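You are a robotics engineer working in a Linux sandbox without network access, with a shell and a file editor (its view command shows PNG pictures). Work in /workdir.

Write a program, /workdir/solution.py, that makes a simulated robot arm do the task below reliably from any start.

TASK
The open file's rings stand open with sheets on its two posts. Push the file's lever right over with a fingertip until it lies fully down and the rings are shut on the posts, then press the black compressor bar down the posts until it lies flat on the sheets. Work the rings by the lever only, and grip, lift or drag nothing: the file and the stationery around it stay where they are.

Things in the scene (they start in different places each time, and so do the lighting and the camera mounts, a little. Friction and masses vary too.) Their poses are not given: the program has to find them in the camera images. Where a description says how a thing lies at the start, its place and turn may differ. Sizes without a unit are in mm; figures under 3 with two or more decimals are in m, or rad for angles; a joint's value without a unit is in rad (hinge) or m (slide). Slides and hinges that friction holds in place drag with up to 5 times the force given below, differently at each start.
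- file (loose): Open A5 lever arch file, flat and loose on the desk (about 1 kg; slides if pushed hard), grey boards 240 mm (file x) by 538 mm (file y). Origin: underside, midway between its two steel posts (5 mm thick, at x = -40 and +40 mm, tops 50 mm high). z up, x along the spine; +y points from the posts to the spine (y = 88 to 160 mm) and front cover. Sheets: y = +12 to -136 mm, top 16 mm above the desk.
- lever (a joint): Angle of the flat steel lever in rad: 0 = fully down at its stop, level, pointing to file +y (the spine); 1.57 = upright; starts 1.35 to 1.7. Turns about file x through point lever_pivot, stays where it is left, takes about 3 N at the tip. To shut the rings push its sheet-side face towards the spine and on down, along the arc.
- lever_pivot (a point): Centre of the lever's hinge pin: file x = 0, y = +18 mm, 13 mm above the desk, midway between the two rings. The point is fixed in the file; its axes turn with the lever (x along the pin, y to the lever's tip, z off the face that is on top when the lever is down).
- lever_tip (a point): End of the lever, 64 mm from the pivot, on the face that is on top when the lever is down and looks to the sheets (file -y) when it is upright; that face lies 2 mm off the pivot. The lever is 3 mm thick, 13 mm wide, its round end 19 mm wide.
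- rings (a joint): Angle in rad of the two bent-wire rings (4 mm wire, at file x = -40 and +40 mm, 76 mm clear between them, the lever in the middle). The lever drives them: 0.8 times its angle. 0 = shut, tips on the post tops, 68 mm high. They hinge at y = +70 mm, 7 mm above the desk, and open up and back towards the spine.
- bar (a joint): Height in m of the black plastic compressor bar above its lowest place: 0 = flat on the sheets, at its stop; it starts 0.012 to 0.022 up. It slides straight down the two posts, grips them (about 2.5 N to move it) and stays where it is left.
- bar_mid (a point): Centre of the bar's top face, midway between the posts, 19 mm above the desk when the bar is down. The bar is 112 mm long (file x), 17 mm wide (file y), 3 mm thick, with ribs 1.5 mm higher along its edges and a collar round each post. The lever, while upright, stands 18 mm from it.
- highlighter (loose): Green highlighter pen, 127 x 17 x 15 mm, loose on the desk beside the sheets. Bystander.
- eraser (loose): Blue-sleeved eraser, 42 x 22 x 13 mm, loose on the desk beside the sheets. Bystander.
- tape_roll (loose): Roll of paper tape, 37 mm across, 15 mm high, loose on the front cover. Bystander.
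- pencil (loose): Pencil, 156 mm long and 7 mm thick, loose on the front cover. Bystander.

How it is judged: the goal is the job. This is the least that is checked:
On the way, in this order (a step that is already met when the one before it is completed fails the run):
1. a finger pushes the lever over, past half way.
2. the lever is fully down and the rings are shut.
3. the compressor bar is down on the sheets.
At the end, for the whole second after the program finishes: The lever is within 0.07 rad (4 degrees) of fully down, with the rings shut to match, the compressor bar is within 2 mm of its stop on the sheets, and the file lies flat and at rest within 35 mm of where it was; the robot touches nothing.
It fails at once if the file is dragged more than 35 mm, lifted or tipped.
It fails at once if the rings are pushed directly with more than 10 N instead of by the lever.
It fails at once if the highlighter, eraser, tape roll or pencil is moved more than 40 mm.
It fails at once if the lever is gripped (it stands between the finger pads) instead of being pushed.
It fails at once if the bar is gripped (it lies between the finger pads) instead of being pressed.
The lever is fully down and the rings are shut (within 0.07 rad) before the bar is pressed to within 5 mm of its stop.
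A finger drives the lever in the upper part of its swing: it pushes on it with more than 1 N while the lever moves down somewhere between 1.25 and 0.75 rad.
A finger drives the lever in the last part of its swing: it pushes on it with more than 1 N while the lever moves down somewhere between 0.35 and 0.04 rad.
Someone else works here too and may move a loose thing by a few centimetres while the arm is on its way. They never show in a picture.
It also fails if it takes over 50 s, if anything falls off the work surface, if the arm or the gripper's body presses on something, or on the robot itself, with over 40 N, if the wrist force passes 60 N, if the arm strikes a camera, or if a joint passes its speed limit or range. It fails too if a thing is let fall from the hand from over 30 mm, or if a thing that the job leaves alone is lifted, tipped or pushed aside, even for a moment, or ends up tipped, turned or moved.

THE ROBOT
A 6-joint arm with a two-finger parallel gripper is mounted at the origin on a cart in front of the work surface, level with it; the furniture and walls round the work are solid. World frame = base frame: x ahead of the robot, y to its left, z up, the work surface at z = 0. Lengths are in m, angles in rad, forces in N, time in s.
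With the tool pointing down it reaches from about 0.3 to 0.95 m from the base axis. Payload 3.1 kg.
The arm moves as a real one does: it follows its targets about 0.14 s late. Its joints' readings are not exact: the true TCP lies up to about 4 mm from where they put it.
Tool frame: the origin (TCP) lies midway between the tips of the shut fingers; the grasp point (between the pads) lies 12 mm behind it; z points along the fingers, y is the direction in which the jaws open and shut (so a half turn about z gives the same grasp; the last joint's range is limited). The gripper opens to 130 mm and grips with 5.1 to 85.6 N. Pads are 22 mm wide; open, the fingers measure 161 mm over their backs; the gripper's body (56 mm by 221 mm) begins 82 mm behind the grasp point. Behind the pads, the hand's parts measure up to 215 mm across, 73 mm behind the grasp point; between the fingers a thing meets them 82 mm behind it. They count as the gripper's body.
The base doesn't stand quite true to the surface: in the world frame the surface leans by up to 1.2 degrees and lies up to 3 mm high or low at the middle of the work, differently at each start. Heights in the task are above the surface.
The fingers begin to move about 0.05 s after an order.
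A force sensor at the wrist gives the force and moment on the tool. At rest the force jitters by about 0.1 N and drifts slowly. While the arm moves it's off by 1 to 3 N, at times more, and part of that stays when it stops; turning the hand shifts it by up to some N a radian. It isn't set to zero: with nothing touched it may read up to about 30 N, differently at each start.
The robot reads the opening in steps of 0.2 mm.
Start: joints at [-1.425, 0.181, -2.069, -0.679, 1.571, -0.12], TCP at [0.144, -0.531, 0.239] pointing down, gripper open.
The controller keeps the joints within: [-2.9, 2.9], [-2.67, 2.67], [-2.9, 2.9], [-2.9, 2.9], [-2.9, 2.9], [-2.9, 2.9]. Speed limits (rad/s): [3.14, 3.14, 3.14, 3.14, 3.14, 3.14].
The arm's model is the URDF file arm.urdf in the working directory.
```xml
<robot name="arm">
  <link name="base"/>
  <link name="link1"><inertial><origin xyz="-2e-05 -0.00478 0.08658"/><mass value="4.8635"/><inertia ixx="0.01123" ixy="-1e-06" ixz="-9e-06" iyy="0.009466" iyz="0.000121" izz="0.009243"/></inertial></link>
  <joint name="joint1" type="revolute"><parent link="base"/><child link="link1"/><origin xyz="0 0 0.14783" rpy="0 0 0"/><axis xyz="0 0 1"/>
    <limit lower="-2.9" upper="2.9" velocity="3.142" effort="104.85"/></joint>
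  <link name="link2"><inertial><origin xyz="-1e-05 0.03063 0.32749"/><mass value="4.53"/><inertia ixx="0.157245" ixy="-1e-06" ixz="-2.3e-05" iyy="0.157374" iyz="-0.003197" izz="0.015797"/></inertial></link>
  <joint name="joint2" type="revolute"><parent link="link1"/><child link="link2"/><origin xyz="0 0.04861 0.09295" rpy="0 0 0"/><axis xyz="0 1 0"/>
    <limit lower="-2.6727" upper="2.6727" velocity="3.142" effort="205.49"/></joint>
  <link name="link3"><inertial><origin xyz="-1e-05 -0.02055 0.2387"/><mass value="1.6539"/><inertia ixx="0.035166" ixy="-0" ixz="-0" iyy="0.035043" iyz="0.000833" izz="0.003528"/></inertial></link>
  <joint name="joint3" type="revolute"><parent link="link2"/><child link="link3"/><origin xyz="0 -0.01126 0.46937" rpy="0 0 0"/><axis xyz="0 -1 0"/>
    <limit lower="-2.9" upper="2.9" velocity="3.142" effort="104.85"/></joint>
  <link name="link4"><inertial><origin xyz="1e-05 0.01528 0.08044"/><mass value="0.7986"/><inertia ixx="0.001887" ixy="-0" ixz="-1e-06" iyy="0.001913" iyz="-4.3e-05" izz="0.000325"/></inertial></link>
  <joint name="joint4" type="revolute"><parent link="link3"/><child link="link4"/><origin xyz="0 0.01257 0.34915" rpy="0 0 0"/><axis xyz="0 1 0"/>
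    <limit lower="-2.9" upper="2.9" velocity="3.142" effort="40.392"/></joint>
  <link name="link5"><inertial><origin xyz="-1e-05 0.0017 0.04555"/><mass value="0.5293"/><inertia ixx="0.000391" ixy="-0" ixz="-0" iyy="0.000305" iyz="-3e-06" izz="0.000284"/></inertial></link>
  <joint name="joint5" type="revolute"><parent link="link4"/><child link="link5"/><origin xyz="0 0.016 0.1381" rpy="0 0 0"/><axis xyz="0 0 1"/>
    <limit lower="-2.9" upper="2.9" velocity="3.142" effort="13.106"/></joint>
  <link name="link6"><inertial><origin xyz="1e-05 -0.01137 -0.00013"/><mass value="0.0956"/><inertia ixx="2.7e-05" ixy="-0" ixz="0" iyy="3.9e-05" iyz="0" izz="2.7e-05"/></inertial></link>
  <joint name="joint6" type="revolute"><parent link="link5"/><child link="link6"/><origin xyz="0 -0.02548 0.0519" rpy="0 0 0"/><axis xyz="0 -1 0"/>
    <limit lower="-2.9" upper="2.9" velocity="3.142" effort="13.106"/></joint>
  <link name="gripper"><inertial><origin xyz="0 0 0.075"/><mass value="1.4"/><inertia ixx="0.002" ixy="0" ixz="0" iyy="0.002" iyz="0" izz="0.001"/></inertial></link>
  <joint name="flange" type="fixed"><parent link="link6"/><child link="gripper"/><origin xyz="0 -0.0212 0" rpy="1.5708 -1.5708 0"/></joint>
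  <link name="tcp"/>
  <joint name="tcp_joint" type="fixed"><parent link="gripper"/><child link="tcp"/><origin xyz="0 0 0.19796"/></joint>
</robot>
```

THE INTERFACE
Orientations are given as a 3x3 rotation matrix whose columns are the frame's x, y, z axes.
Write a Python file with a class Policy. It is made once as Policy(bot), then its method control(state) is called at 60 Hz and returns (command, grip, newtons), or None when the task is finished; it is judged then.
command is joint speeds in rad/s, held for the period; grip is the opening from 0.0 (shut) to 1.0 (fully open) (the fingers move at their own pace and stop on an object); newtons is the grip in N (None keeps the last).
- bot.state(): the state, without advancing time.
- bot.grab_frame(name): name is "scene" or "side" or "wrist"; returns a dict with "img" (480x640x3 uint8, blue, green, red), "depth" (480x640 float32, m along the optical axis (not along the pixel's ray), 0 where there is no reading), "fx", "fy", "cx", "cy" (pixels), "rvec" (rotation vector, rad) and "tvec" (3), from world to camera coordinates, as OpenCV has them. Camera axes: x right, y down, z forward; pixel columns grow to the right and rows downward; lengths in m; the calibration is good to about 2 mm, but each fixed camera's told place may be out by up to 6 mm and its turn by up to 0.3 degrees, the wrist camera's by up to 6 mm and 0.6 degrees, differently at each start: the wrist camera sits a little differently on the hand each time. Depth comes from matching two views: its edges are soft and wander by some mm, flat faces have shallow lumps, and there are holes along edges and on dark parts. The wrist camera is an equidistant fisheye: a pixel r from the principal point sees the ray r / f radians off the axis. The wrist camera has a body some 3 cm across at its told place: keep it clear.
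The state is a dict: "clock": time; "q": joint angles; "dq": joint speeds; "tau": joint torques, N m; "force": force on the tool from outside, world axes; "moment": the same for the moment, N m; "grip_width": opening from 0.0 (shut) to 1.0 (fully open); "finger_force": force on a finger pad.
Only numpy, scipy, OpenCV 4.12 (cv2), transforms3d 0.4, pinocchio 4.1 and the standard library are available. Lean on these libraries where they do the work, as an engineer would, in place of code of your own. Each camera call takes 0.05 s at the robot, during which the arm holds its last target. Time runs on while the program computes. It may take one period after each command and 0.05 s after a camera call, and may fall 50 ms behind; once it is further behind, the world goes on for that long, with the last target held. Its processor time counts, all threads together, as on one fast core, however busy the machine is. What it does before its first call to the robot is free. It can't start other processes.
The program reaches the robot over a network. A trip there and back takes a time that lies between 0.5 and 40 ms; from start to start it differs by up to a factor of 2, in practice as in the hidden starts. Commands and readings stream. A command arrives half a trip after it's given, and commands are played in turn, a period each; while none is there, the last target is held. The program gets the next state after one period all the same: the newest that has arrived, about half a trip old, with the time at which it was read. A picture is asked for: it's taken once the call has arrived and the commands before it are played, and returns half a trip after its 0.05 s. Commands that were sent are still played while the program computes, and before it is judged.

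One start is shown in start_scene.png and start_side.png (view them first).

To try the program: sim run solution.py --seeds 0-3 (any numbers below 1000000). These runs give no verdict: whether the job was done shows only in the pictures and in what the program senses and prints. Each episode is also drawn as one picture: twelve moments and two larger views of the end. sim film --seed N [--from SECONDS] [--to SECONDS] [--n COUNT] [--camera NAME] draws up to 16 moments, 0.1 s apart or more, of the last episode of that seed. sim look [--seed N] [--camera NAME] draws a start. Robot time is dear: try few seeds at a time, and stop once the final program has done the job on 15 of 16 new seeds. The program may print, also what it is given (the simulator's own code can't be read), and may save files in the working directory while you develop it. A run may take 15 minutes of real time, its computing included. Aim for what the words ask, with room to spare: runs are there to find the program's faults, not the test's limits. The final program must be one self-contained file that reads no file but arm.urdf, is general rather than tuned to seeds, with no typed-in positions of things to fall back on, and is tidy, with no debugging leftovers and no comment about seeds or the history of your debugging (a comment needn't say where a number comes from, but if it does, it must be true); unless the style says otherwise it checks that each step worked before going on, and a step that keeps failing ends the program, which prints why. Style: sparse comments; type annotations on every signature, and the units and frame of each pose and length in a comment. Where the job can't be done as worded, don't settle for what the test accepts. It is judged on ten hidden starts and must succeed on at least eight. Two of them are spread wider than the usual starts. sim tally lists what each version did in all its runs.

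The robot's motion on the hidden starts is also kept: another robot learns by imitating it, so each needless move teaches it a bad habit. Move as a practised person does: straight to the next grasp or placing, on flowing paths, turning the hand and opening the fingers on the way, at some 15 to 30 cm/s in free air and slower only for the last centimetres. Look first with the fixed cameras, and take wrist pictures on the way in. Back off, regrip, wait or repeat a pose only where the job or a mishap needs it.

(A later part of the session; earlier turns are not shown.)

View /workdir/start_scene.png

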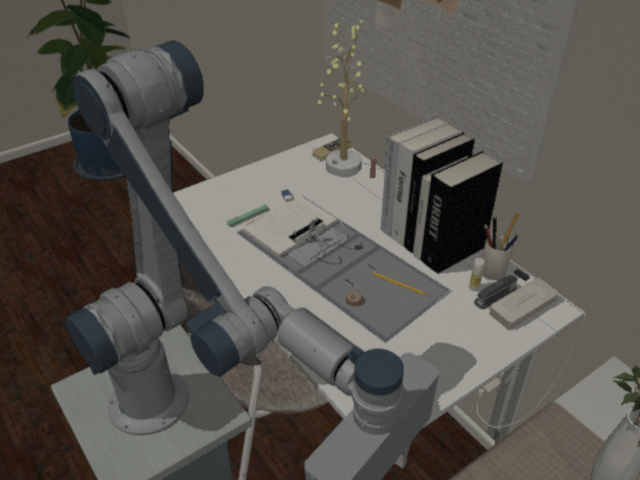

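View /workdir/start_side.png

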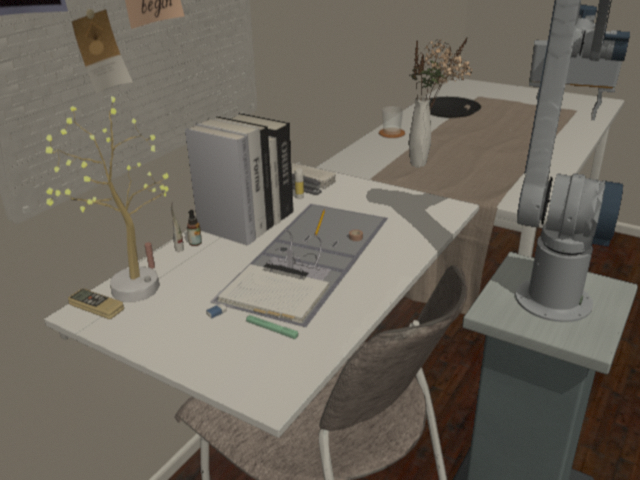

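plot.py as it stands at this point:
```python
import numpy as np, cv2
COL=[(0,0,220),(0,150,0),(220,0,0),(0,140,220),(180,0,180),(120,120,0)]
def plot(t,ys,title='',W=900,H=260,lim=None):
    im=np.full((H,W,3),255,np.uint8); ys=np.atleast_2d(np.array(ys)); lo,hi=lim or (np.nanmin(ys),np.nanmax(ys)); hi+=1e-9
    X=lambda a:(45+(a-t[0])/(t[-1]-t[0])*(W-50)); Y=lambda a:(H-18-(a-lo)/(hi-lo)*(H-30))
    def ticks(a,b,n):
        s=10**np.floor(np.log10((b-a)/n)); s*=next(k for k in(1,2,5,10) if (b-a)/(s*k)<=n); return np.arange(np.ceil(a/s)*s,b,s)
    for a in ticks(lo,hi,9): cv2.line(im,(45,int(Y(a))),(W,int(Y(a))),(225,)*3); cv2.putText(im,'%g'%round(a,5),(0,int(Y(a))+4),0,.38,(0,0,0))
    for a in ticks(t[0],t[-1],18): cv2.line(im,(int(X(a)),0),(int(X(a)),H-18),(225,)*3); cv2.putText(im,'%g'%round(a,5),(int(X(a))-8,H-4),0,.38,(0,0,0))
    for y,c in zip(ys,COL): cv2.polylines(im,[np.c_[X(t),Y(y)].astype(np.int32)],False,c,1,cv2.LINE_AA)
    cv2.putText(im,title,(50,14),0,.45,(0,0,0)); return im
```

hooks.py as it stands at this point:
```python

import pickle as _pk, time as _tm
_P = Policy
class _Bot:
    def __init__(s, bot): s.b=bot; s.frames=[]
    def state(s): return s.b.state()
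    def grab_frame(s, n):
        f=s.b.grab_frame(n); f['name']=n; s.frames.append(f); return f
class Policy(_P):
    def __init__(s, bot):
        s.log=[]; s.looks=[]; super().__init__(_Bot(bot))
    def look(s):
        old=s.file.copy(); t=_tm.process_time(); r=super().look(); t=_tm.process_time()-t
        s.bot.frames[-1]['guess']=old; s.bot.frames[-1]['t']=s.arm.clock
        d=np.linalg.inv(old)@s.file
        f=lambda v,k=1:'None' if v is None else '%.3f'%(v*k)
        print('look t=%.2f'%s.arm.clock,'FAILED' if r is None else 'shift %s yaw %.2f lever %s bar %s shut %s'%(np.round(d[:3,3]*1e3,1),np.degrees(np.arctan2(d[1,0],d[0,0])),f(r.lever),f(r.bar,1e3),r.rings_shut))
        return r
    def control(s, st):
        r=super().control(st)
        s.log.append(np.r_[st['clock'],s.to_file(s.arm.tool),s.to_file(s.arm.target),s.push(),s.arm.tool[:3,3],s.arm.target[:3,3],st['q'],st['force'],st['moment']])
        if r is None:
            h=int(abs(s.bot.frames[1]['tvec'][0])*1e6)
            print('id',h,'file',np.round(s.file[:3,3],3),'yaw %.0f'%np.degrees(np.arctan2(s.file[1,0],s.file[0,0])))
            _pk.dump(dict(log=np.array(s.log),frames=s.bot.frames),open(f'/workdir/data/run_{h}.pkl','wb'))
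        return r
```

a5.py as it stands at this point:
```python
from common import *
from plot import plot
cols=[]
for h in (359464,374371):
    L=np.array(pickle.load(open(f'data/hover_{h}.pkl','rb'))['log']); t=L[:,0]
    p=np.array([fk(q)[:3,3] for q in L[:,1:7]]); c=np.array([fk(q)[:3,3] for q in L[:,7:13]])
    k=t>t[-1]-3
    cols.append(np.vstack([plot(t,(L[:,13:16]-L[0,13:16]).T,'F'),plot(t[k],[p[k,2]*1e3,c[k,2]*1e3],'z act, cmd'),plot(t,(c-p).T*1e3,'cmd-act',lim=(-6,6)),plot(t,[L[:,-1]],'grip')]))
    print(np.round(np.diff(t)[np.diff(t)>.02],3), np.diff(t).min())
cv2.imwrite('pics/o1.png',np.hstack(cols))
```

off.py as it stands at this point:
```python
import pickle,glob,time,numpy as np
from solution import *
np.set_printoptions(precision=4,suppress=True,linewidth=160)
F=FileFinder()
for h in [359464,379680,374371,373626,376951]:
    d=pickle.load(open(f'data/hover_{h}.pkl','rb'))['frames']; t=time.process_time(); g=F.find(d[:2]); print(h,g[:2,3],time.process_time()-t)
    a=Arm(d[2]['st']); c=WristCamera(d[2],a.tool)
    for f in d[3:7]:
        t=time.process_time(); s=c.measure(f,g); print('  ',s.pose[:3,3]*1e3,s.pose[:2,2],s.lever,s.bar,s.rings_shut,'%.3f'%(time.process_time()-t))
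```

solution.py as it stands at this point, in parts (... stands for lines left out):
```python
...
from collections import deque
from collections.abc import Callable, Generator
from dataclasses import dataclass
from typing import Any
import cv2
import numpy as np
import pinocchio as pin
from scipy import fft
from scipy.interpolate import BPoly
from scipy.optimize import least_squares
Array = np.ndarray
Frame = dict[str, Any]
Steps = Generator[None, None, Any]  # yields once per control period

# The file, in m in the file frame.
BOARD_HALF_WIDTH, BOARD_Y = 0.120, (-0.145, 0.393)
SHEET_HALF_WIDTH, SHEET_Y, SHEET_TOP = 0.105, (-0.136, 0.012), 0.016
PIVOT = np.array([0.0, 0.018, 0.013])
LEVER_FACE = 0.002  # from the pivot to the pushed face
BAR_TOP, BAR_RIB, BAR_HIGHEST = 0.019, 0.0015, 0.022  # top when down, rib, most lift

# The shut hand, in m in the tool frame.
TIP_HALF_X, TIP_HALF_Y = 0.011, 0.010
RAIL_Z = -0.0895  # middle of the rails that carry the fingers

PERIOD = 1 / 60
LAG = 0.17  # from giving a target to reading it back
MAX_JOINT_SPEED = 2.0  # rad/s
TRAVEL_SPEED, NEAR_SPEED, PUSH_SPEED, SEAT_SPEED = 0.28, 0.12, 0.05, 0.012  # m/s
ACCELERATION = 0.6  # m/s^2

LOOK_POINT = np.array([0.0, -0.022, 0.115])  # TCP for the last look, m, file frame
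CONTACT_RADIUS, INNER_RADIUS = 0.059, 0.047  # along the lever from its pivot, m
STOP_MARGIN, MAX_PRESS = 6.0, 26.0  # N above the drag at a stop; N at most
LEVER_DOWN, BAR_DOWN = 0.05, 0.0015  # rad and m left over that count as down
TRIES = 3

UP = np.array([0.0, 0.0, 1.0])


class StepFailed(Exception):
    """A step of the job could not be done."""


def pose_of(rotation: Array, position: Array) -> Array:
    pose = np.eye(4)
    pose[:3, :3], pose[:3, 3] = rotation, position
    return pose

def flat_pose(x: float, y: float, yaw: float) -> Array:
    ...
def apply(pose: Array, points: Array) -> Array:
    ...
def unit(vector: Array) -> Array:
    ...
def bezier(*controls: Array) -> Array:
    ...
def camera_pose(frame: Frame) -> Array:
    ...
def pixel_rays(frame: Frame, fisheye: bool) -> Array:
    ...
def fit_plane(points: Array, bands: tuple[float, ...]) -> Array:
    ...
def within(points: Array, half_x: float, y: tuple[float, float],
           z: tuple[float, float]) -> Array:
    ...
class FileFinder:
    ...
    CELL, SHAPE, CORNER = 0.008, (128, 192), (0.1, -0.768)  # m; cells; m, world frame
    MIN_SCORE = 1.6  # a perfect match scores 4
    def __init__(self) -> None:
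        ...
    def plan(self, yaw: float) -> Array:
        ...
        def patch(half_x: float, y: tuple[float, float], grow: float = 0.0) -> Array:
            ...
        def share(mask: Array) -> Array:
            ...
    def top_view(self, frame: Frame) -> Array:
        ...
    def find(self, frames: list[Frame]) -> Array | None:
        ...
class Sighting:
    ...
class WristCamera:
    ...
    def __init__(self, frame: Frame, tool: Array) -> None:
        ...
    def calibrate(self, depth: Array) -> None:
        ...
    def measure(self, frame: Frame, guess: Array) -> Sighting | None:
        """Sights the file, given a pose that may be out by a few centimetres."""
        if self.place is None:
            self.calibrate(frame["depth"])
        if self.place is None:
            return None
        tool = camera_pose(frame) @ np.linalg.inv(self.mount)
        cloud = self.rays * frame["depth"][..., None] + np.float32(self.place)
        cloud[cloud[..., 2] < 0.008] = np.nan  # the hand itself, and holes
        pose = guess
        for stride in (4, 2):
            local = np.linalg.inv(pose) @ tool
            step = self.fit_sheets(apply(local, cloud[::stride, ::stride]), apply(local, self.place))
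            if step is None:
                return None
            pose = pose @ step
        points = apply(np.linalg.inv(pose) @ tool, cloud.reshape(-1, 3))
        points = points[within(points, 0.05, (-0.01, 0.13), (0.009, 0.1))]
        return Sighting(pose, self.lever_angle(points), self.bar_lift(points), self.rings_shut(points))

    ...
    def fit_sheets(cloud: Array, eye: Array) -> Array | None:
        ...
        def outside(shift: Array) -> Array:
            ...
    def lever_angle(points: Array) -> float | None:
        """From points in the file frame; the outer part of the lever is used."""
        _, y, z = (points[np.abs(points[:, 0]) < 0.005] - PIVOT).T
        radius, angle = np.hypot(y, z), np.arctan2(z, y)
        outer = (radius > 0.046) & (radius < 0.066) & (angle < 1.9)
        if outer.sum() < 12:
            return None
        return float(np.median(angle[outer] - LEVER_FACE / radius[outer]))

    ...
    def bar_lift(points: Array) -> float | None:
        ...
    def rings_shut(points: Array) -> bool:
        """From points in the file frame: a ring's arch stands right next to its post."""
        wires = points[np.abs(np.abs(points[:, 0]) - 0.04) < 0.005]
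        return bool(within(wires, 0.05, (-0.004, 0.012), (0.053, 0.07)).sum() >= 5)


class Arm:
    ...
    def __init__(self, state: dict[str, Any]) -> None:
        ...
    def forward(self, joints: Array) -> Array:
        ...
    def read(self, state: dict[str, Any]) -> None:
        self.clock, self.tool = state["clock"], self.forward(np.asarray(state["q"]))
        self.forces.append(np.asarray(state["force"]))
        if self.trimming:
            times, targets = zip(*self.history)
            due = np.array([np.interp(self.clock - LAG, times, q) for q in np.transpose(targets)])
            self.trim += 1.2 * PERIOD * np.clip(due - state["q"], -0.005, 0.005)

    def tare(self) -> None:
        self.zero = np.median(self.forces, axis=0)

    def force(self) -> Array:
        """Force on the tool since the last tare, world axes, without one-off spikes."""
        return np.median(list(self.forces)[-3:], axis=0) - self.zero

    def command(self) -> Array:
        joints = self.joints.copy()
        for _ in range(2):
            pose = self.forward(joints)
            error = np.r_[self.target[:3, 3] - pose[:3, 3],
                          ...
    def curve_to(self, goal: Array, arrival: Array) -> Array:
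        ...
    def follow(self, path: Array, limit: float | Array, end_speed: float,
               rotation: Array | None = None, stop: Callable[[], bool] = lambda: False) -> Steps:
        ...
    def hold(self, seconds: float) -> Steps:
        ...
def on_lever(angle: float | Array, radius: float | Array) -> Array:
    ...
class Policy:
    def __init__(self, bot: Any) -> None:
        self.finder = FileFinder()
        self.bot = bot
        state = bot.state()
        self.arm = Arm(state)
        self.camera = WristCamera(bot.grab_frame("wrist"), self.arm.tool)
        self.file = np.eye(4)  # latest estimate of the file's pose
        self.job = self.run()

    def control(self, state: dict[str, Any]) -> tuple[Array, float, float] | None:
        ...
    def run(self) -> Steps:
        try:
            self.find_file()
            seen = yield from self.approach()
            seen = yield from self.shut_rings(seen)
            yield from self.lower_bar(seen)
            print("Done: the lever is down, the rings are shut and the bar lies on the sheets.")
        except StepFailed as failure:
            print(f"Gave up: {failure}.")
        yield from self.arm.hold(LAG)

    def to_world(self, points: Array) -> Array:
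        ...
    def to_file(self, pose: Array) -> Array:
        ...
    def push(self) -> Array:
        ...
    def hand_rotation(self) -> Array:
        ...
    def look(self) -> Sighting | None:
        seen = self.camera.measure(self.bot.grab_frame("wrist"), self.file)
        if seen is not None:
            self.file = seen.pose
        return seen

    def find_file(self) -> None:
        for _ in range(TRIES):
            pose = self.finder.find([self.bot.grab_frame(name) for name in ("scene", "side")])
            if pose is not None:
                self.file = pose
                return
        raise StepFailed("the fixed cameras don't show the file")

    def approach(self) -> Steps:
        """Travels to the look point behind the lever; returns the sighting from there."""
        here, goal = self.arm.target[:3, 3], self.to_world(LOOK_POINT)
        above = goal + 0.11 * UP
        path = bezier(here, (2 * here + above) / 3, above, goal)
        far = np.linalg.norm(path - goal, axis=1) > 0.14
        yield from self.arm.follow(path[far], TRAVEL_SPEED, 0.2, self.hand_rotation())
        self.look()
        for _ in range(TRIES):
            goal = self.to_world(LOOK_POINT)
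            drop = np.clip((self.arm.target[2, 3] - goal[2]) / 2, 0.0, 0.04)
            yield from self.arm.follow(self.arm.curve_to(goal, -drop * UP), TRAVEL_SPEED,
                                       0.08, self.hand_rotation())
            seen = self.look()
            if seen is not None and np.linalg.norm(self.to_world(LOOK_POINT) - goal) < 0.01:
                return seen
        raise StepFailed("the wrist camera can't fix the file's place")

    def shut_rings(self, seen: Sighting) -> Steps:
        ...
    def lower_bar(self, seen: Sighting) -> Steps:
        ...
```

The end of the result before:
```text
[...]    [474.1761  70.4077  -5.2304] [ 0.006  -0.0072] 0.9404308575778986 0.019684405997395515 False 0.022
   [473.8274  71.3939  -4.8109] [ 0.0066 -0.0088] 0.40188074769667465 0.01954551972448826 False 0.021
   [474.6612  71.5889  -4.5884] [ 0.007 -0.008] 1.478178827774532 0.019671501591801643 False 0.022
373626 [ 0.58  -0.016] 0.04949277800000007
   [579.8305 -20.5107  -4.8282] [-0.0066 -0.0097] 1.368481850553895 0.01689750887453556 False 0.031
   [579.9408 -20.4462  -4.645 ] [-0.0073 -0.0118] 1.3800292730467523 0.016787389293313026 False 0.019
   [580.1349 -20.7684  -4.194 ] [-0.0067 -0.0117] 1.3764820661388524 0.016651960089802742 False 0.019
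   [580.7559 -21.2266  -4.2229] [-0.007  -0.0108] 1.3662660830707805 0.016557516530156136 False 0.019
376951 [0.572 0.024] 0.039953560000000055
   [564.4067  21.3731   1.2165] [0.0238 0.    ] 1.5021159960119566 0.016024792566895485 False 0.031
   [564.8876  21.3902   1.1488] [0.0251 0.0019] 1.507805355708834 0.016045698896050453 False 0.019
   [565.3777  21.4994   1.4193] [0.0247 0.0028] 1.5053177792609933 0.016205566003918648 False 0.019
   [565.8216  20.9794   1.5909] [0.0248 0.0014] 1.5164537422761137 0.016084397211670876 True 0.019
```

```bash
cd /workdir; python3 - <<'E'
s=open('solution.py').read()
s=s.replace("""        cloud[cloud[..., 2] < 0.008] = np.nan  # the hand itself, and holes
""","""        holes = frame["depth"] == 0
        hand = cv2.dilate(np.uint8((cloud[..., 2] < 0.004) & ~holes), np.ones((11, 11)))
        cloud[holes | (hand > 0)] = np.nan
""")
s=s.replace("(radius > 0.046)","(radius > 0.053)").replace("outer.sum() < 12","outer.sum() < 8")
open('solution.py','w').write(s)
E
OMP_NUM_THREADS=1 OPENBLAS_NUM_THREADS=1 python3 off.py
cat > dev.sh <<'E'
cat solution.py hooks.py > dev.py; sim run dev.py --seeds $1
E
cat > pl.py <<'E'
import sys,pickle,numpy as np,cv2
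from plot import plot
cols=[]
for h in sys.argv[1:]:
    L=pickle.load(open(f'data/run_{h}.pkl','rb'))['log']; i=np.argmax((L[:,6]<.125)&(abs(L[:,5])<.1)); L=L[i:]; t=L[:,0]
    y=L[:,2]+.010-.018; z=L[:,3]-.013; r=np.hypot(y,z); th=np.arctan2(z,y)-.002/r
    W=950 if len(sys.argv)<4 else 640
    cols.append(np.vstack([plot(t,L[:,7:10].T,h+' push x y z',W,330),plot(t,(L[:,[1,2,3,4,5,6]]*1e3).T,'tool xyz, target xyz',W,400,(-30,90)),plot(t,[th*40,r*1e3],'theta*40, r',W,250,(-5,70))]))
cv2.imwrite('pics/o1.png',np.hstack(cols))
E
sh dev.sh 0-2
```

```text
359464 [0.62  0.272] 0.04294799699999996
   [614.03   267.8047   3.1461] [ 0.006  -0.0151] 1.607089585337266 0.021357769146561623 False 0.033
   [613.9935 268.0256   3.1322] [ 0.006  -0.0147] 1.59925767685933 0.021515915170311928 False 0.019
   [614.0844 267.4429   2.9023] [ 0.007  -0.0159] 1.620000946430228 0.021331487223505974 False 0.019
   [614.2217 267.4258   2.6578] [ 0.007  -0.0157] 1.6224831325615683 0.021274546161293983 False 0.020
379680 [0.62  0.336] 0.049786069000000044
   [618.0658 343.7281  -4.6347] [0.0265 0.003 ] 1.4405751177394412 0.01663682796061039 False 0.032
   [617.9552 344.3599  -4.6057] [0.0258 0.0034] 1.4343180019738373 0.016667166724801064 False 0.020
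   [618.6951 344.3981  -4.2068] [0.0263 0.0036] 1.4370396214467984 0.01681079901754856 False 0.020
   [618.7859 344.3207  -4.171 ] [0.0268 0.0038] 1.4328293265362948 0.016680190339684486 False 0.021
374371 [0.484 0.08 ] 0.03775919999999999
   [474.1287  70.1735  -5.234 ] [ 0.0076 -0.0082] 1.510508021809049 0.019768046215176582 False 0.032
   [474.1089  70.4176  -5.2308] [ 0.006  -0.0071] 1.5147095442981402 0.01968769170343876 False 0.020
   [473.8231  71.396   -4.8343] [ 0.0064 -0.0086] 1.536177720580039 0.019568784162402153 False 0.020
   [474.7492  71.6511  -4.6022] [ 0.0068 -0.0078] 1.536390912591437 0.019628560170531273 False 0.021
373626 [ 0.58  -0.016] 0.042478893000000184
   [579.8033 -20.5072  -4.8344] [-0.0066 -0.0096] 1.367918322688852 0.016902068629860878 False 0.033
   [579.8853 -20.4397  -4.6505] [-0.0074 -0.0117] 1.3792633364749174 0.016785958781838417 False 0.020
   [580.1262 -20.784   -4.2292] [-0.0071 -0.0114] 1.379391683516134 0.016683997586369514 False 0.020
   [580.7518 -21.2273  -4.2565] [-0.0074 -0.0105] 1.3661330590872107 0.01658807508647442 False 0.020
376951 [0.572 0.024] 0.03891139900000007
   [564.369   21.3886   1.2135] [0.0239 0.0001] 1.5403087915054468 0.016029858961701393 False 0.032
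   [564.8557  21.4016   1.1292] [0.025  0.0022] 1.5325618764897264 0.016074711456894875 False 0.021
   [565.3602  21.5053   1.3843] [0.0243 0.0031] 1.5560371495475491 0.016242997720837593 False 0.020
   [565.8114  20.9697   1.5693] [0.0246 0.0015] 1.5391327164397017 0.01610795594751835 False 0.020
seed 0: ran (12.11 s)
  peaks (forces smoothed over 0.04 s; joint_speed as a share of its limit): {'wrist_N': 26.84, 'joint_speed': 0.23}
  printed:
    look t=3.43 shift [3.8 8.1 3.6] yaw 1.13 lever 1.605 bar 21.300 shut False
    look t=4.17 shift [-0.8 -0.8 -0.7] yaw 0.00 lever 1.626 bar 21.247 shut False
    look t=8.12 shift [-0.9 -1.9 -0.3] yaw -0.16 lever -0.010 bar 21.300 shut True
    look t=10.53 shift [-1.  -1.   0.2] yaw 0.14 lever -0.009 bar 0.298 shut True
    Done: the lever is down, the rings are shut and the bar lies on the sheets.
    id 359464 file [0.617 0.269 0.003] yaw 154
seed 1: ran (12.02 s)
  peaks (forces smoothed over 0.04 s; joint_speed as a share of its limit): {'wrist_N': 26.67, 'joint_speed': 0.24}
  printed:
    look t=3.62 shift [ 5.9 -5.4 -4.9] yaw 1.68 lever 1.440 bar 16.468 shut False
    look t=4.42 shift [-1.3 -1.7  0.7] yaw -0.48 lever 1.441 bar 16.619 shut False
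    look t=8.05 shift [-1.1 -0.2 -0. ] yaw 0.39 lever -0.007 bar 16.577 shut True
    look t=10.44 shift [-1.2 -1.1  0. ] yaw -0.13 lever -0.005 bar 0.279 shut True
    Done: the lever is down, the rings are shut and the bar lies on the sheets.
    id 379680 file [ 0.621  0.345 -0.004] yaw 157
seed 2: ran (10.42 s)
  peaks (forces smoothed over 0.04 s; joint_speed as a share of its limit): {'wrist_N': 33.63, 'joint_speed': 0.24}
  printed:
    look t=2.45 shift [-8.6 -9.3 -5.9] yaw -2.65 lever 1.536 bar 19.392 shut False
    look t=3.17 shift [-0.1 -0.   1.1] yaw -0.03 lever 1.536 bar 19.714 shut False
    look t=6.70 shift [0.7 0.  0.6] yaw -0.09 lever -0.003 bar 19.606 shut True
    look t=8.87 shift [ 1.   0.6 -0.3] yaw -0.39 lever -0.004 bar 0.403 shut True
    Done: the lever is down, the rings are shut and the bar lies on the sheets.
    id 374371 file [ 0.476  0.072 -0.004] yaw -9
seed 0 drawn, picture: /workdir/pics/film_16_0.png
seed 1 drawn, picture: /workdir/pics/film_16_1.png
seed 2 drawn, picture: /workdir/pics/film_16_2.png
3 run
```

```bash
cd /workdir; python3 pl.py 359464 379680 374371
```

View /workdir/pics/o1.png

View /workdir/pics/film_16_2.png

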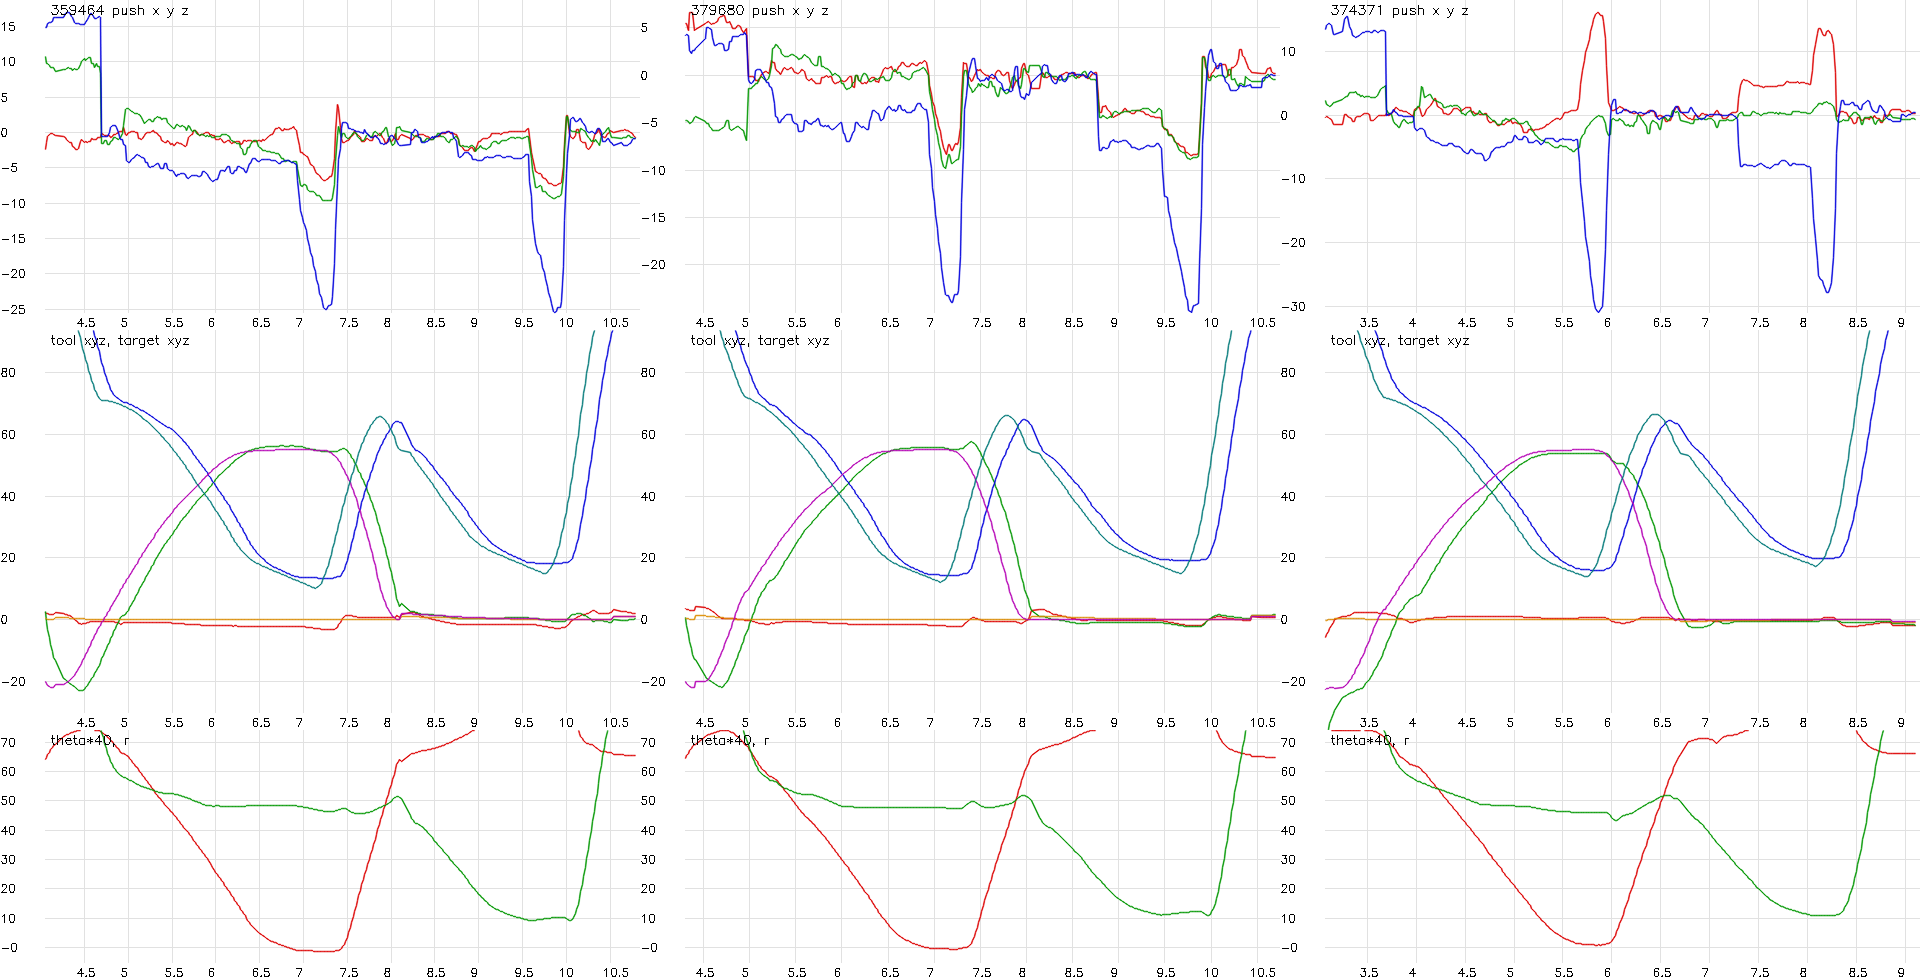

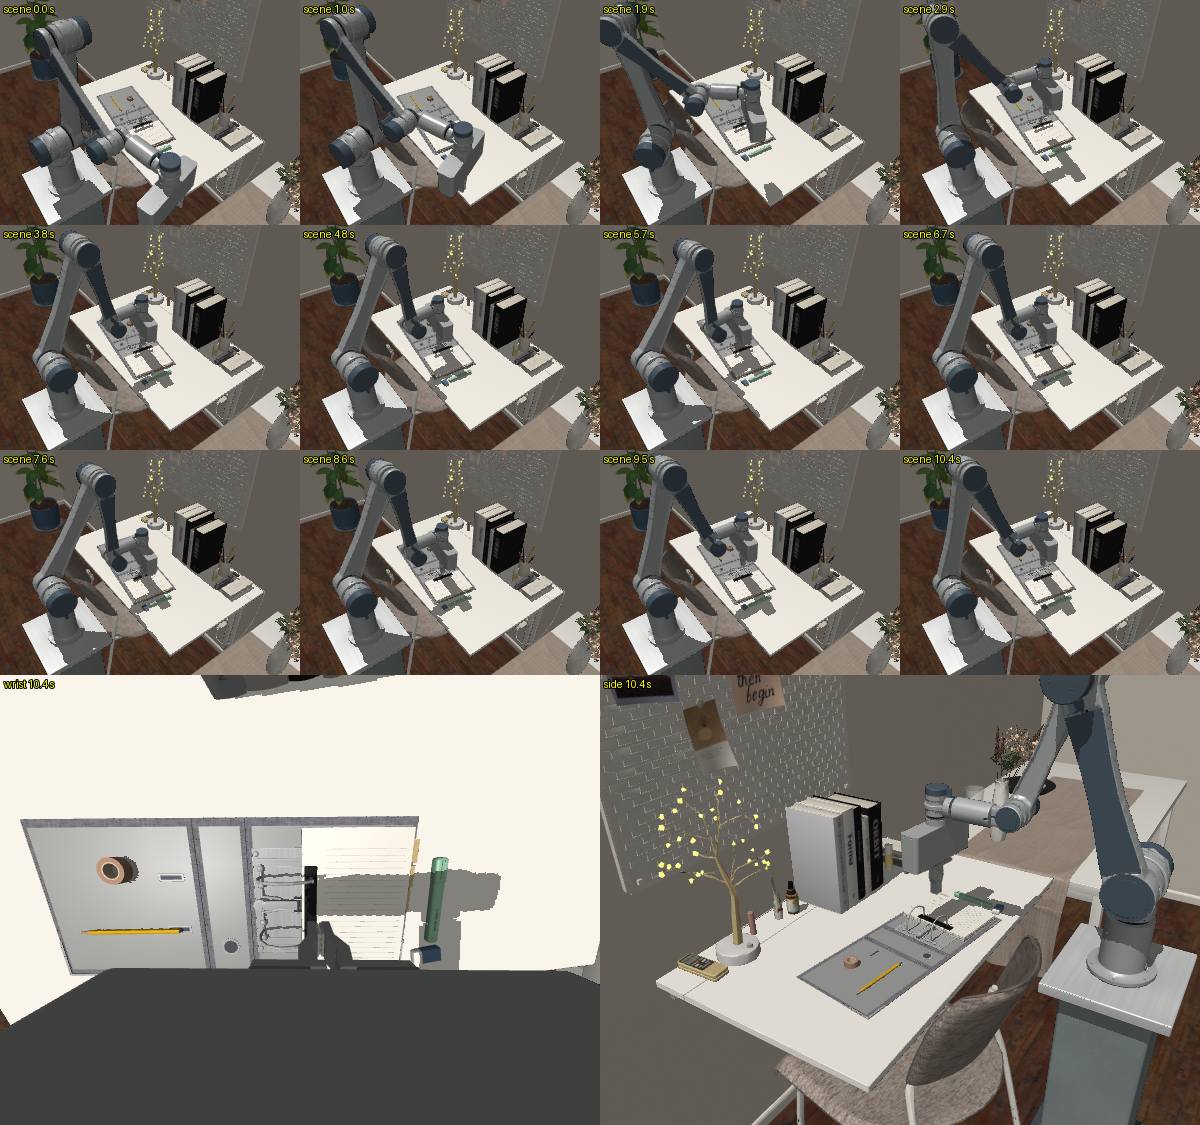

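```bash
cd /workdir; python3 - <<'E'
s=open('solution.py').read()
i=s.index("PERIOD = 1 / 60"); j=s.index("UP = np.array")
s=s[:i]+'''PERIOD = 1 / 60
LAG = 0.17  # s from giving a target to reading it back
MAX_JOINT_SPEED = 2.0  # rad/s
TRAVEL_SPEED, NEAR_SPEED = 0.28, 0.18  # m/s in free air
LEVER_SPEED, BAR_SPEED, SEAT_SPEED = 0.055, 0.035, 0.009  # m/s in contact
ACCELERATION = 0.8  # m/s^2
INNER_REACH = 0.40  # m from the base axis that the way to the file bends round

LOOK_POINT = np.array([0.0, -0.022, 0.125])  # TCP for the close look, m, file frame
CLEAR_HEIGHT = 0.105  # TCP above the lever and the rings, m, file frame
OUTER_RADIUS, INNER_RADIUS = 0.059, 0.048  # fingertip's place along the lever, m
STOP_ZONE = 0.004  # m above a stop's expected height in which it may be felt
STOP_MARGINS = (5.0, 16.0, 16.0)  # N above the drag that mean a stop, for each try
TOUCH, OVERLOAD = 2.0, 30.0  # N
LEVER_DOWN, BAR_DOWN = 0.045, 0.0015  # rad and m left over that count as down
TRIES = len(STOP_MARGINS)

'''+s[j:]
s=s.replace("LEVER_FACE = 0.002  # from the pivot to the pushed face\n","LEVER_FACE = 0.002  # from the pivot to the pushed face\nLEVER_WIDEST = 1.7  # rad\n")
s=s.replace('''            self.trim += 1.2 * PERIOD * np.clip(due - state["q"], -0.005, 0.005)
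''','''            gain = 2.5 / (1 + (np.asarray(state["dq"]) / 0.2) ** 2)  # 1/s; fast joints tell little
            self.trim += gain * PERIOD * np.clip(due - state["q"], -0.005, 0.005)
''')
s=s.replace('''    def force(self) -> Array:
        """Force on the tool since the last tare, world axes, without one-off spikes."""
        return np.median(list(self.forces)[-3:], axis=0) - self.zero
''','''    def force(self, samples: int = 3) -> Array:
        """Median force on the tool since the last tare, in world axes."""
        return np.median(list(self.forces)[-samples:], axis=0) - self.zero
''')
s=s.replace('''            seen = yield from self.approach()
            seen = yield from self.shut_rings(seen)
            yield from self.lower_bar(seen)
''','''            yield from self.shut_rings()
            yield from self.lower_bar()
''')
s=s.replace('''        self.job = self.run()
''','''        self.bar = BAR_HIGHEST  # latest estimate of the bar's lift, m
        self.job = self.run()
''')
s=s.replace('''            self.file = seen.pose
''','''            self.file = seen.pose
            self.bar = self.bar if seen.bar is None else seen.bar
''')
i=s.index("    def approach(self)")
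s=s[:i]+'''    def overloaded(self) -> bool:
        return bool(np.linalg.norm(self.arm.force()) > OVERLOAD)

    def approach(self) -> Steps:
        """Goes to the look point behind the lever; returns the sighting from there."""
        for _ in range(TRIES + 1):
            here, goal = self.arm.target[:3, 3], self.to_world(LOOK_POINT)
            above = goal + min(0.11, np.linalg.norm(goal - here) / 4) * UP
            lead = (2 * here + above) / 3
            lead[:2] *= max(1.0, INNER_REACH / np.linalg.norm(lead[:2]))
            yield from self.arm.follow(bezier(here, lead, above, goal), TRAVEL_SPEED, 0.08,
                                       self.hand_rotation())
            seen = self.look()
            if seen is None:
                self.find_file()
            elif np.linalg.norm(self.to_world(LOOK_POINT) - goal) < 0.025:
                return seen
            self.arm.speed = 0.0
        raise StepFailed("the wrist camera can't fix the file's place")

    def press(self, path: Array, floor: float, speed: float, margin: float) -> Steps:
        """Pushes along a path (m, file frame); True if it meets a stop at height `floor`."""
        drags = [0.0]

        def gap() -> float:
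            return self.to_file(self.arm.tool)[2] - floor

        def stopped() -> bool:
            down = -self.push()[2]
            if STOP_ZONE < gap() < 2.5 * STOP_ZONE:
                drags.append(down)
            return self.overloaded() or (gap() < STOP_ZONE and down > np.median(drags) + margin)

        limit = np.interp(path[:, 2] - floor, [0.002, 0.012], [SEAT_SPEED, speed])
        met = yield from self.arm.follow(self.to_world(path), limit, 0.0, stop=stopped)
        return met and abs(gap()) < 1.5 * STOP_ZONE

    def rise(self) -> Steps:
        here = self.to_file(self.arm.target)
        path = np.linspace(here, [here[0], here[1], CLEAR_HEIGHT], 60)
        yield from self.arm.follow(self.to_world(path), NEAR_SPEED, 0.0)

    def swing_lever(self, angle: float, margin: float) -> Steps:
        """Pushes the lever over from `angle`; True if it was felt to reach its stop."""
        start = max(angle, 0.3) + 0.08
        angles = np.linspace(start, -0.16, 200)
        # Sliding inwards while the lever is steep presses the file down, so it stays put.
        steep = np.clip((angles - 0.5) / max(start - 0.5, 0.8), 0.0, 1.0)
        arc = on_lever(angles, INNER_RADIUS + (OUTER_RADIUS - INNER_RADIUS) * steep ** 2)
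        first, second = self.to_world(arc[:2])
        lead = self.arm.curve_to(first, 0.018 * unit(second - first))
        yield from self.arm.follow(lead, NEAR_SPEED, LEVER_SPEED, self.hand_rotation())
        self.arm.tare()
        self.arm.trimming = False
        if start > 1.0:
            split = np.argmax(angles < start - 0.55)
            jammed = yield from self.arm.follow(self.to_world(arc[:split + 1]), LEVER_SPEED,
                                                LEVER_SPEED, stop=self.overloaded)
            if jammed or np.linalg.norm(self.arm.force(12)) < TOUCH:
                self.arm.speed = 0.0
                return False
            arc = arc[split:]
        return (yield from self.press(arc, PIVOT[2] + LEVER_FACE, LEVER_SPEED, margin))

    def over_bar(self, gap: float) -> Array:
        """TCP `gap` above the ribs at the bar's middle (m, file frame)."""
        return (BAR_TOP + BAR_RIB + self.bar + gap) * UP

    def shut_rings(self) -> Steps:
        """Ends with the lever down and the fingertip just above the bar."""
        for margin in STOP_MARGINS:
            seen = yield from self.approach()
            if (yield from self.swing_lever(LEVER_WIDEST if seen.lever is None else seen.lever, margin)):
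                here, goal = self.to_file(self.arm.target), self.over_bar(0.011)
                hop = bezier(here, np.r_[here[:2], goal[2]], goal + 0.014 * UP, goal)
                yield from self.arm.follow(self.to_world(hop), NEAR_SPEED, BAR_SPEED)
                seen = self.look()
                if seen is None or seen.lever is None:
                    print("The lever can't be seen; going by the stop that was felt.")
                    return
                if seen.lever < LEVER_DOWN and seen.rings_shut:
                    return
                self.arm.speed = 0.0
            print("The lever is not down yet.")
            yield from self.rise()
        raise StepFailed("the lever would not go down and shut the rings")

    def lower_bar(self) -> Steps:
        """Ends with the bar down and the hand clear of the file."""
        floor = BAR_TOP + BAR_RIB
        for margin in STOP_MARGINS:
            top = self.over_bar(0.003)
            lead = self.arm.curve_to(self.to_world(top), -0.004 * self.file[:3, 2])
            speed = np.interp(self.bar, [0.0, 0.008], [SEAT_SPEED, BAR_SPEED])
            yield from self.arm.follow(lead, NEAR_SPEED, speed)
            path = np.linspace(top, (floor - 0.009) * UP, 80)
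            felt = yield from self.press(path, floor, BAR_SPEED, margin)
            yield from self.rise()
            seen = self.look()
            if seen is not None and seen.lever is not None and seen.lever > LEVER_DOWN:
                raise StepFailed("the lever has come up again")
            if seen is not None and seen.bar is not None:
                if seen.bar < BAR_DOWN:
                    return
            elif felt:
                print("The bar can't be seen; going by the stop that was felt.")
                return
            print("The bar is not down yet.")
        raise StepFailed("the bar would not go down on the sheets")
'''
open('solution.py','w').write(s)
h=open('hooks.py').read()
h=h.replace("""    def control(s, st):
""","""    def press(s,path,floor,speed,margin):
        i=len(s.log); r=yield from super().press(path,floor,speed,margin)
        L=np.array(s.log[i:]); k=(L[:,3]-floor>.004)&(L[:,3]-floor<.010)
        print('press',r,'gap %.1f'%((s.to_file(s.arm.tool)[2]-floor)*1e3),'xy',np.round(L[-1,1:3]*1e3,1),'drag',np.round(np.median(L[k,7:10],0),1) if k.any() else None,'first',np.round(L[0,7:10],1))
        return r
    def control(s, st):
""")
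h=h.replace("            h=int(","            s.bot.grab_frame('side'); s.bot.grab_frame('scene')\n            h=int(")
open('hooks.py','w').write(h)
E
cat > off2.py <<'E'
import pickle,glob,time,numpy as np
from solution import *
np.set_printoptions(precision=1,suppress=True,linewidth=160)
F=FileFinder(); rng=np.random.default_rng(0)
for h in [359464,379680,374371,373626,376951]:
    d=pickle.load(open(f'data/hover_{h}.pkl','rb'))['frames']; g=F.find(d[:2])
    a=Arm(d[2]['st']); c=WristCamera(d[2],a.tool); ref=c.measure(d[5],g).pose
    g2=F.find(d[7:9]); print(h,'occluded refind',None if g2 is None else (g2[:2,3]-ref[:2,3])*1e3, None if g2 is None else g2[:2,0]@ref[:2,0])
    for rad in(.02,.04,.06):
        res=[]
        for k in range(30):
            an=rng.uniform(0,6.28); gg=g@flat_pose(rad*np.cos(an),rad*np.sin(an),rng.uniform(-.2,.2)); s=c.measure(d[5+k%2],gg)
            res.append(np.nan if s is None else np.linalg.norm(s.pose[:3,3]-ref[:3,3])*1e3)
        res=np.array(res); print('  ',rad,'none',np.isnan(res).sum(),'max err',np.nanmax(res))
for p in glob.glob('data/run_*.pkl'):
    fr=pickle.load(open(p,'rb'))['frames']; c=WristCamera(fr[0],a.tool); c.mount=WristCamera(d[2],a.tool).mount; c.rays=WristCamera(d[2],a.tool).rays
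    def rs(points):
        w=points[np.abs(np.abs(points[:,0])-.04)<.005]; return within(w,.05,(-.004,.012),(.053,.07)).sum()
    c.rings_shut=rs
    print([c.measure(f,f['guess']).rings_shut for f in fr if 'guess' in f])
E
OMP_NUM_THREADS=1 OPENBLAS_NUM_THREADS=1 python3 off2.py
```

```text
359464 occluded refind [6.1 4.7] 0.9997118793085401
   0.02 none 0 max err 0.28070027196375663
   0.04 none 0 max err 0.2835482642655334
   0.06 none 0 max err 0.28551648443918337
379680 occluded refind [ 9.1 -0.5] 0.9994177447380737
   0.02 none 0 max err 0.12503250894117363
   0.04 none 0 max err 0.12513562880886955
   0.06 none 1 max err 0.12503708788470103
374371 occluded refind [10.1  8.8] 0.9988540439794699
   0.02 none 0 max err 1.0235714387750694
   0.04 none 0 max err 1.023880068769375
   0.06 none 1 max err 1.0241635413277306
373626 occluded refind [0.  5.1] 0.9999373369409877
   0.02 none 0 max err 0.7676398029835307
   0.04 none 0 max err 0.7683439773997041
   0.06 none 0 max err 0.7679477166475437
376951 occluded refind [6.7 2.4] 0.9995720367904755
   0.02 none 0 max err 0.7242027976334782
   0.04 none 0 max err 0.72420004806073
   0.06 none 0 max err 0.7259240137476753
[np.int64(0), np.int64(0), np.int64(19), np.int64(38)]
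[np.int64(0), np.int64(0), np.int64(49), np.int64(57)]
[np.int64(0), np.int64(0), np.int64(18), np.int64(48)]
```

```bash
cd /workdir; sed -i 's/(-0.004, 0.012), (0.053, 0.07)/(-0.004, 0.02), (0.053, 0.072)/' solution.py; rm data/run_*; sh dev.sh 3-8
```

```text
seed 3: ran (15.68 s)
  peaks (forces smoothed over 0.04 s; joint_speed as a share of its limit): {'wrist_N': 21.27, 'joint_speed': 0.19}
  printed:
    look t=2.92 shift [ 1.1 -4.9 -4.4] yaw -0.57 lever 1.368 bar 16.614 shut False
    press True gap -0.8 xy [ 0.8 55.9] drag [-0.8 -1.3 -3.6] first [-0.9  1.2 -6. ]
    look t=6.08 shift [1.5 0.2 0.2] yaw 0.22 lever -0.006 bar 16.422 shut False
    The lever is not down yet.
    look t=7.08 shift [-0.5  0.1 -0.1] yaw -0.13 lever -0.008 bar 16.608 shut True
    press True gap -1.1 xy [ 2.4 54.9] drag [-0.2 -1.5  0.4] first [-0.4 -0.6 -0.8]
    look t=9.79 shift [ 2.1  0.  -0. ] yaw 0.25 lever -0.006 bar 16.649 shut False
    The lever is not down yet.
    look t=10.78 shift [-0.8 -0.4  0.1] yaw 0.02 lever -0.007 bar 16.630 shut True
    press True gap -1.1 xy [ 2.2 54.9] drag [-0.5  0.1  0.6] first [-0.6 -0.1  0.7]
    look t=13.48 shift [ 2.5  0.5 -0. ] yaw 0.18 lever -0.007 bar 16.578 shut False
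    The lever is not down yet.
    Gave up: the lever would not go down and shut the rings.
    id 373626 file [ 0.585 -0.021 -0.004] yaw -9
seed 4: ran (15.66 s)
  peaks (forces smoothed over 0.04 s; joint_speed as a share of its limit): {'wrist_N': 20.31, 'joint_speed': 0.2}
  printed:
    look t=3.03 shift [-6.7 -4.2  1.7] yaw -0.77 lever 1.548 bar 16.001 shut False
    press True gap -1.1 xy [ 0.5 56.2] drag [-0.3 -0.8 -3.1] first [ 1.3  3.2 -3.7]
    look t=6.25 shift [1.6 0.2 0.1] yaw -0.09 lever -0.005 bar 16.089 shut False
    The lever is not down yet.
    look t=7.25 shift [-1.  -0.4 -0.1] yaw -0.16 lever -0.004 bar 16.056 shut True
    press True gap -1.2 xy [ 1.9 55.7] drag [0.6 0.8 0.2] first [-0.3  2.2  1.2]
    look t=9.83 shift [2.8 0.6 0.1] yaw 0.37 lever -0.005 bar 16.082 shut False
    The lever is not down yet.
    look t=10.83 shift [-0.8 -0.2 -0.1] yaw -0.25 lever -0.008 bar 16.095 shut True
    press True gap -1.2 xy [ 2.  55.7] drag [ 0.1  0.6 -1. ] first [-0.5 -0.2 -0.2]
    look t=13.43 shift [2.9 0.5 0.1] yaw 0.29 lever -0.004 bar 15.979 shut False
    The lever is not down yet.
    Gave up: the lever would not go down and shut the rings.
    id 376951 file [0.57  0.021 0.002] yaw -10
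seed 5: ran (15.83 s)
  peaks (forces smoothed over 0.04 s; joint_speed as a share of its limit): {'wrist_N': 21.54, 'joint_speed': 0.25}
  printed:
    look t=3.64 shift [ 4.   3.6 -0.9] yaw 0.00 lever 1.335 bar 16.339 shut False
    press True gap -0.5 xy [-1.7 56.4] drag [ 3.4 -0.5 -2.9] first [ 0.5  2.2 -4.9]
    look t=6.62 shift [-0.9  0.1  0.5] yaw 0.50 lever -0.004 bar 16.244 shut False
    The lever is not down yet.
    look t=7.62 shift [ 0.3  0.1 -0.4] yaw -0.14 lever -0.007 bar 16.303 shut True
    press True gap -0.8 xy [-2.3 55.6] drag [-0.6 -0.4 -0.3] first [ 0.1 -0.1  0.1]
    look t=10.11 shift [-1.5 -0.2  0.5] yaw 0.11 lever -0.005 bar 16.179 shut False
    The lever is not down yet.
    look t=11.11 shift [ 0.1  0.5 -0.5] yaw -0.02 lever -0.004 bar 16.306 shut True
    press True gap -0.8 xy [-2.4 55.6] drag [ 0.4  1.1 -0. ] first [0.5 0.7 0.1]
    look t=13.59 shift [-1.2 -0.8  0.4] yaw -0.16 lever -0.001 bar 16.334 shut False
    The lever is not down yet.
    Gave up: the lever would not go down and shut the rings.
    id 370000 file [ 0.492  0.229 -0.   ] yaw -174
seed 6: ran (16.43 s)
  peaks (forces smoothed over 0.04 s; joint_speed as a share of its limit): {'wrist_N': 21.34, 'joint_speed': 0.23}
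  printed:
    look t=3.92 shift [ 7.   3.8 -1. ] yaw 0.89 lever 1.624 bar 18.854 shut False
    press True gap 0.4 xy [-1.8 57.4] drag [ 3.  -0.6 -3.4] first [ 0.2  0.8 -4.3]
    look t=7.12 shift [-1.3  1.   0.4] yaw 0.84 lever -0.006 bar 18.767 shut False
    The lever is not down yet.
    look t=8.09 shift [ 0.7 -0.5 -0.2] yaw -0.25 lever -0.002 bar 18.765 shut True
    press True gap -0.0 xy [-2.3 55. ] drag [ 0.9 -0.1  0.5] first [-0.6 -0.1  0.2]
    look t=10.66 shift [-2.3 -0.3  0.2] yaw -0.10 lever -0.004 bar 18.796 shut False
    The lever is not down yet.
    look t=11.64 shift [ 0.6 -0.4 -0.1] yaw -0.26 lever -0.008 bar 18.715 shut True
    press True gap -0.1 xy [-2.3 55.1] drag [-1.8 -0.2  0.5] first [-0.6  0.1  0.9]
    look t=14.22 shift [-2.4 -0.1  0.2] yaw 0.24 lever -0.006 bar 18.776 shut False
    The lever is not down yet.
    Gave up: the lever would not go down and shut the rings.
    id 367944 file [ 0.609  0.253 -0.001] yaw 172
seed 7: ran (16.48 s)
  peaks (forces smoothed over 0.04 s; joint_speed as a share of its limit): {'wrist_N': 20.99, 'joint_speed': 0.23}
  printed:
    look t=3.90 shift [6.  7.1 1.1] yaw 0.57 lever 1.425 bar 21.279 shut False
    press True gap -0.0 xy [-2.6 56.5] drag [ 1.3  0.1 -3.8] first [-0.6  1.8 -6.1]
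    look t=7.08 shift [-1.1 -0.4  0.3] yaw 0.20 lever -0.005 bar 21.071 shut False
    The lever is not down yet.
    look t=8.03 shift [ 0.6  0.1 -0.2] yaw -0.09 lever -0.011 bar 21.101 shut True
    press True gap -0.4 xy [-3.3 55.5] drag [-0.1  0.3  0.5] first [0.7 0.2 0.2]
    look t=10.68 shift [-2.2 -0.7  0.2] yaw 0.10 lever -0.008 bar 21.103 shut False
    The lever is not down yet.
    look t=11.65 shift [ 0.7  0.3 -0.3] yaw -0.23 lever -0.001 bar 21.294 shut True
    press True gap -0.2 xy [-3.3 55.3] drag [ 0.   0.6 -0.4] first [-0.8 -0.3  0.2]
    look t=14.28 shift [-2.5 -0.7  0.3] yaw 0.20 lever -0.004 bar 21.139 shut False
    The lever is not down yet.
    Gave up: the lever would not go down and shut the rings.
    id 373608 file [0.578 0.267 0.001] yaw 172
seed 8: ran (15.27 s)
  peaks (forces smoothed over 0.04 s; joint_speed as a share of its limit): {'wrist_N': 21.36, 'joint_speed': 0.25}
  printed:
    look t=3.28 shift [-10.8  -6.8  -2.6] yaw -0.90 lever 1.601 bar 16.414 shut False
    press True gap 1.0 xy [ 0.4 55.8] drag [-2.1 -2.  -2.9] first [ 1.1  2.5 -3.3]
    look t=6.38 shift [1.2 1.  0.6] yaw 0.31 lever 0.000 bar 16.409 shut False
    The lever is not down yet.
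    look t=7.36 shift [-1.  -1.2 -0.4] yaw -0.11 lever -0.001 bar 16.323 shut True
    press True gap 0.6 xy [ 1.6 54.9] drag [-0.5  0.1  0.2] first [ 0.6  1.8 -0. ]
    look t=9.72 shift [2.1 1.4 0.4] yaw 0.46 lever -0.005 bar 16.278 shut False
    The lever is not down yet.
    look t=10.69 shift [-0.5 -0.6 -0.5] yaw -0.28 lever -0.004 bar 16.261 shut True
    press True gap 0.7 xy [ 1.6 54.9] drag [ 0.6 -0.4 -0.5] first [-1.2 -0.4 -0.2]
    look t=13.07 shift [2.4 1.6 0.5] yaw 0.21 lever -0.001 bar 16.304 shut False
    The lever is not down yet.
    Gave up: the lever would not go down and shut the rings.
    id 387313 file [ 0.477  0.164 -0.002] yaw -9
seed 3 drawn, picture: /workdir/pics/film_22_3.png
seed 4 drawn, picture: /workdir/pics/film_22_4.png
seed 5 drawn, picture: /workdir/pics/film_22_5.png
seed 6 drawn, picture: /workdir/pics/film_22_6.png
seed 7 drawn, picture: /workdir/pics/film_22_7.png
seed 8 drawn, picture: /workdir/pics/film_22_8.png
6 run
```

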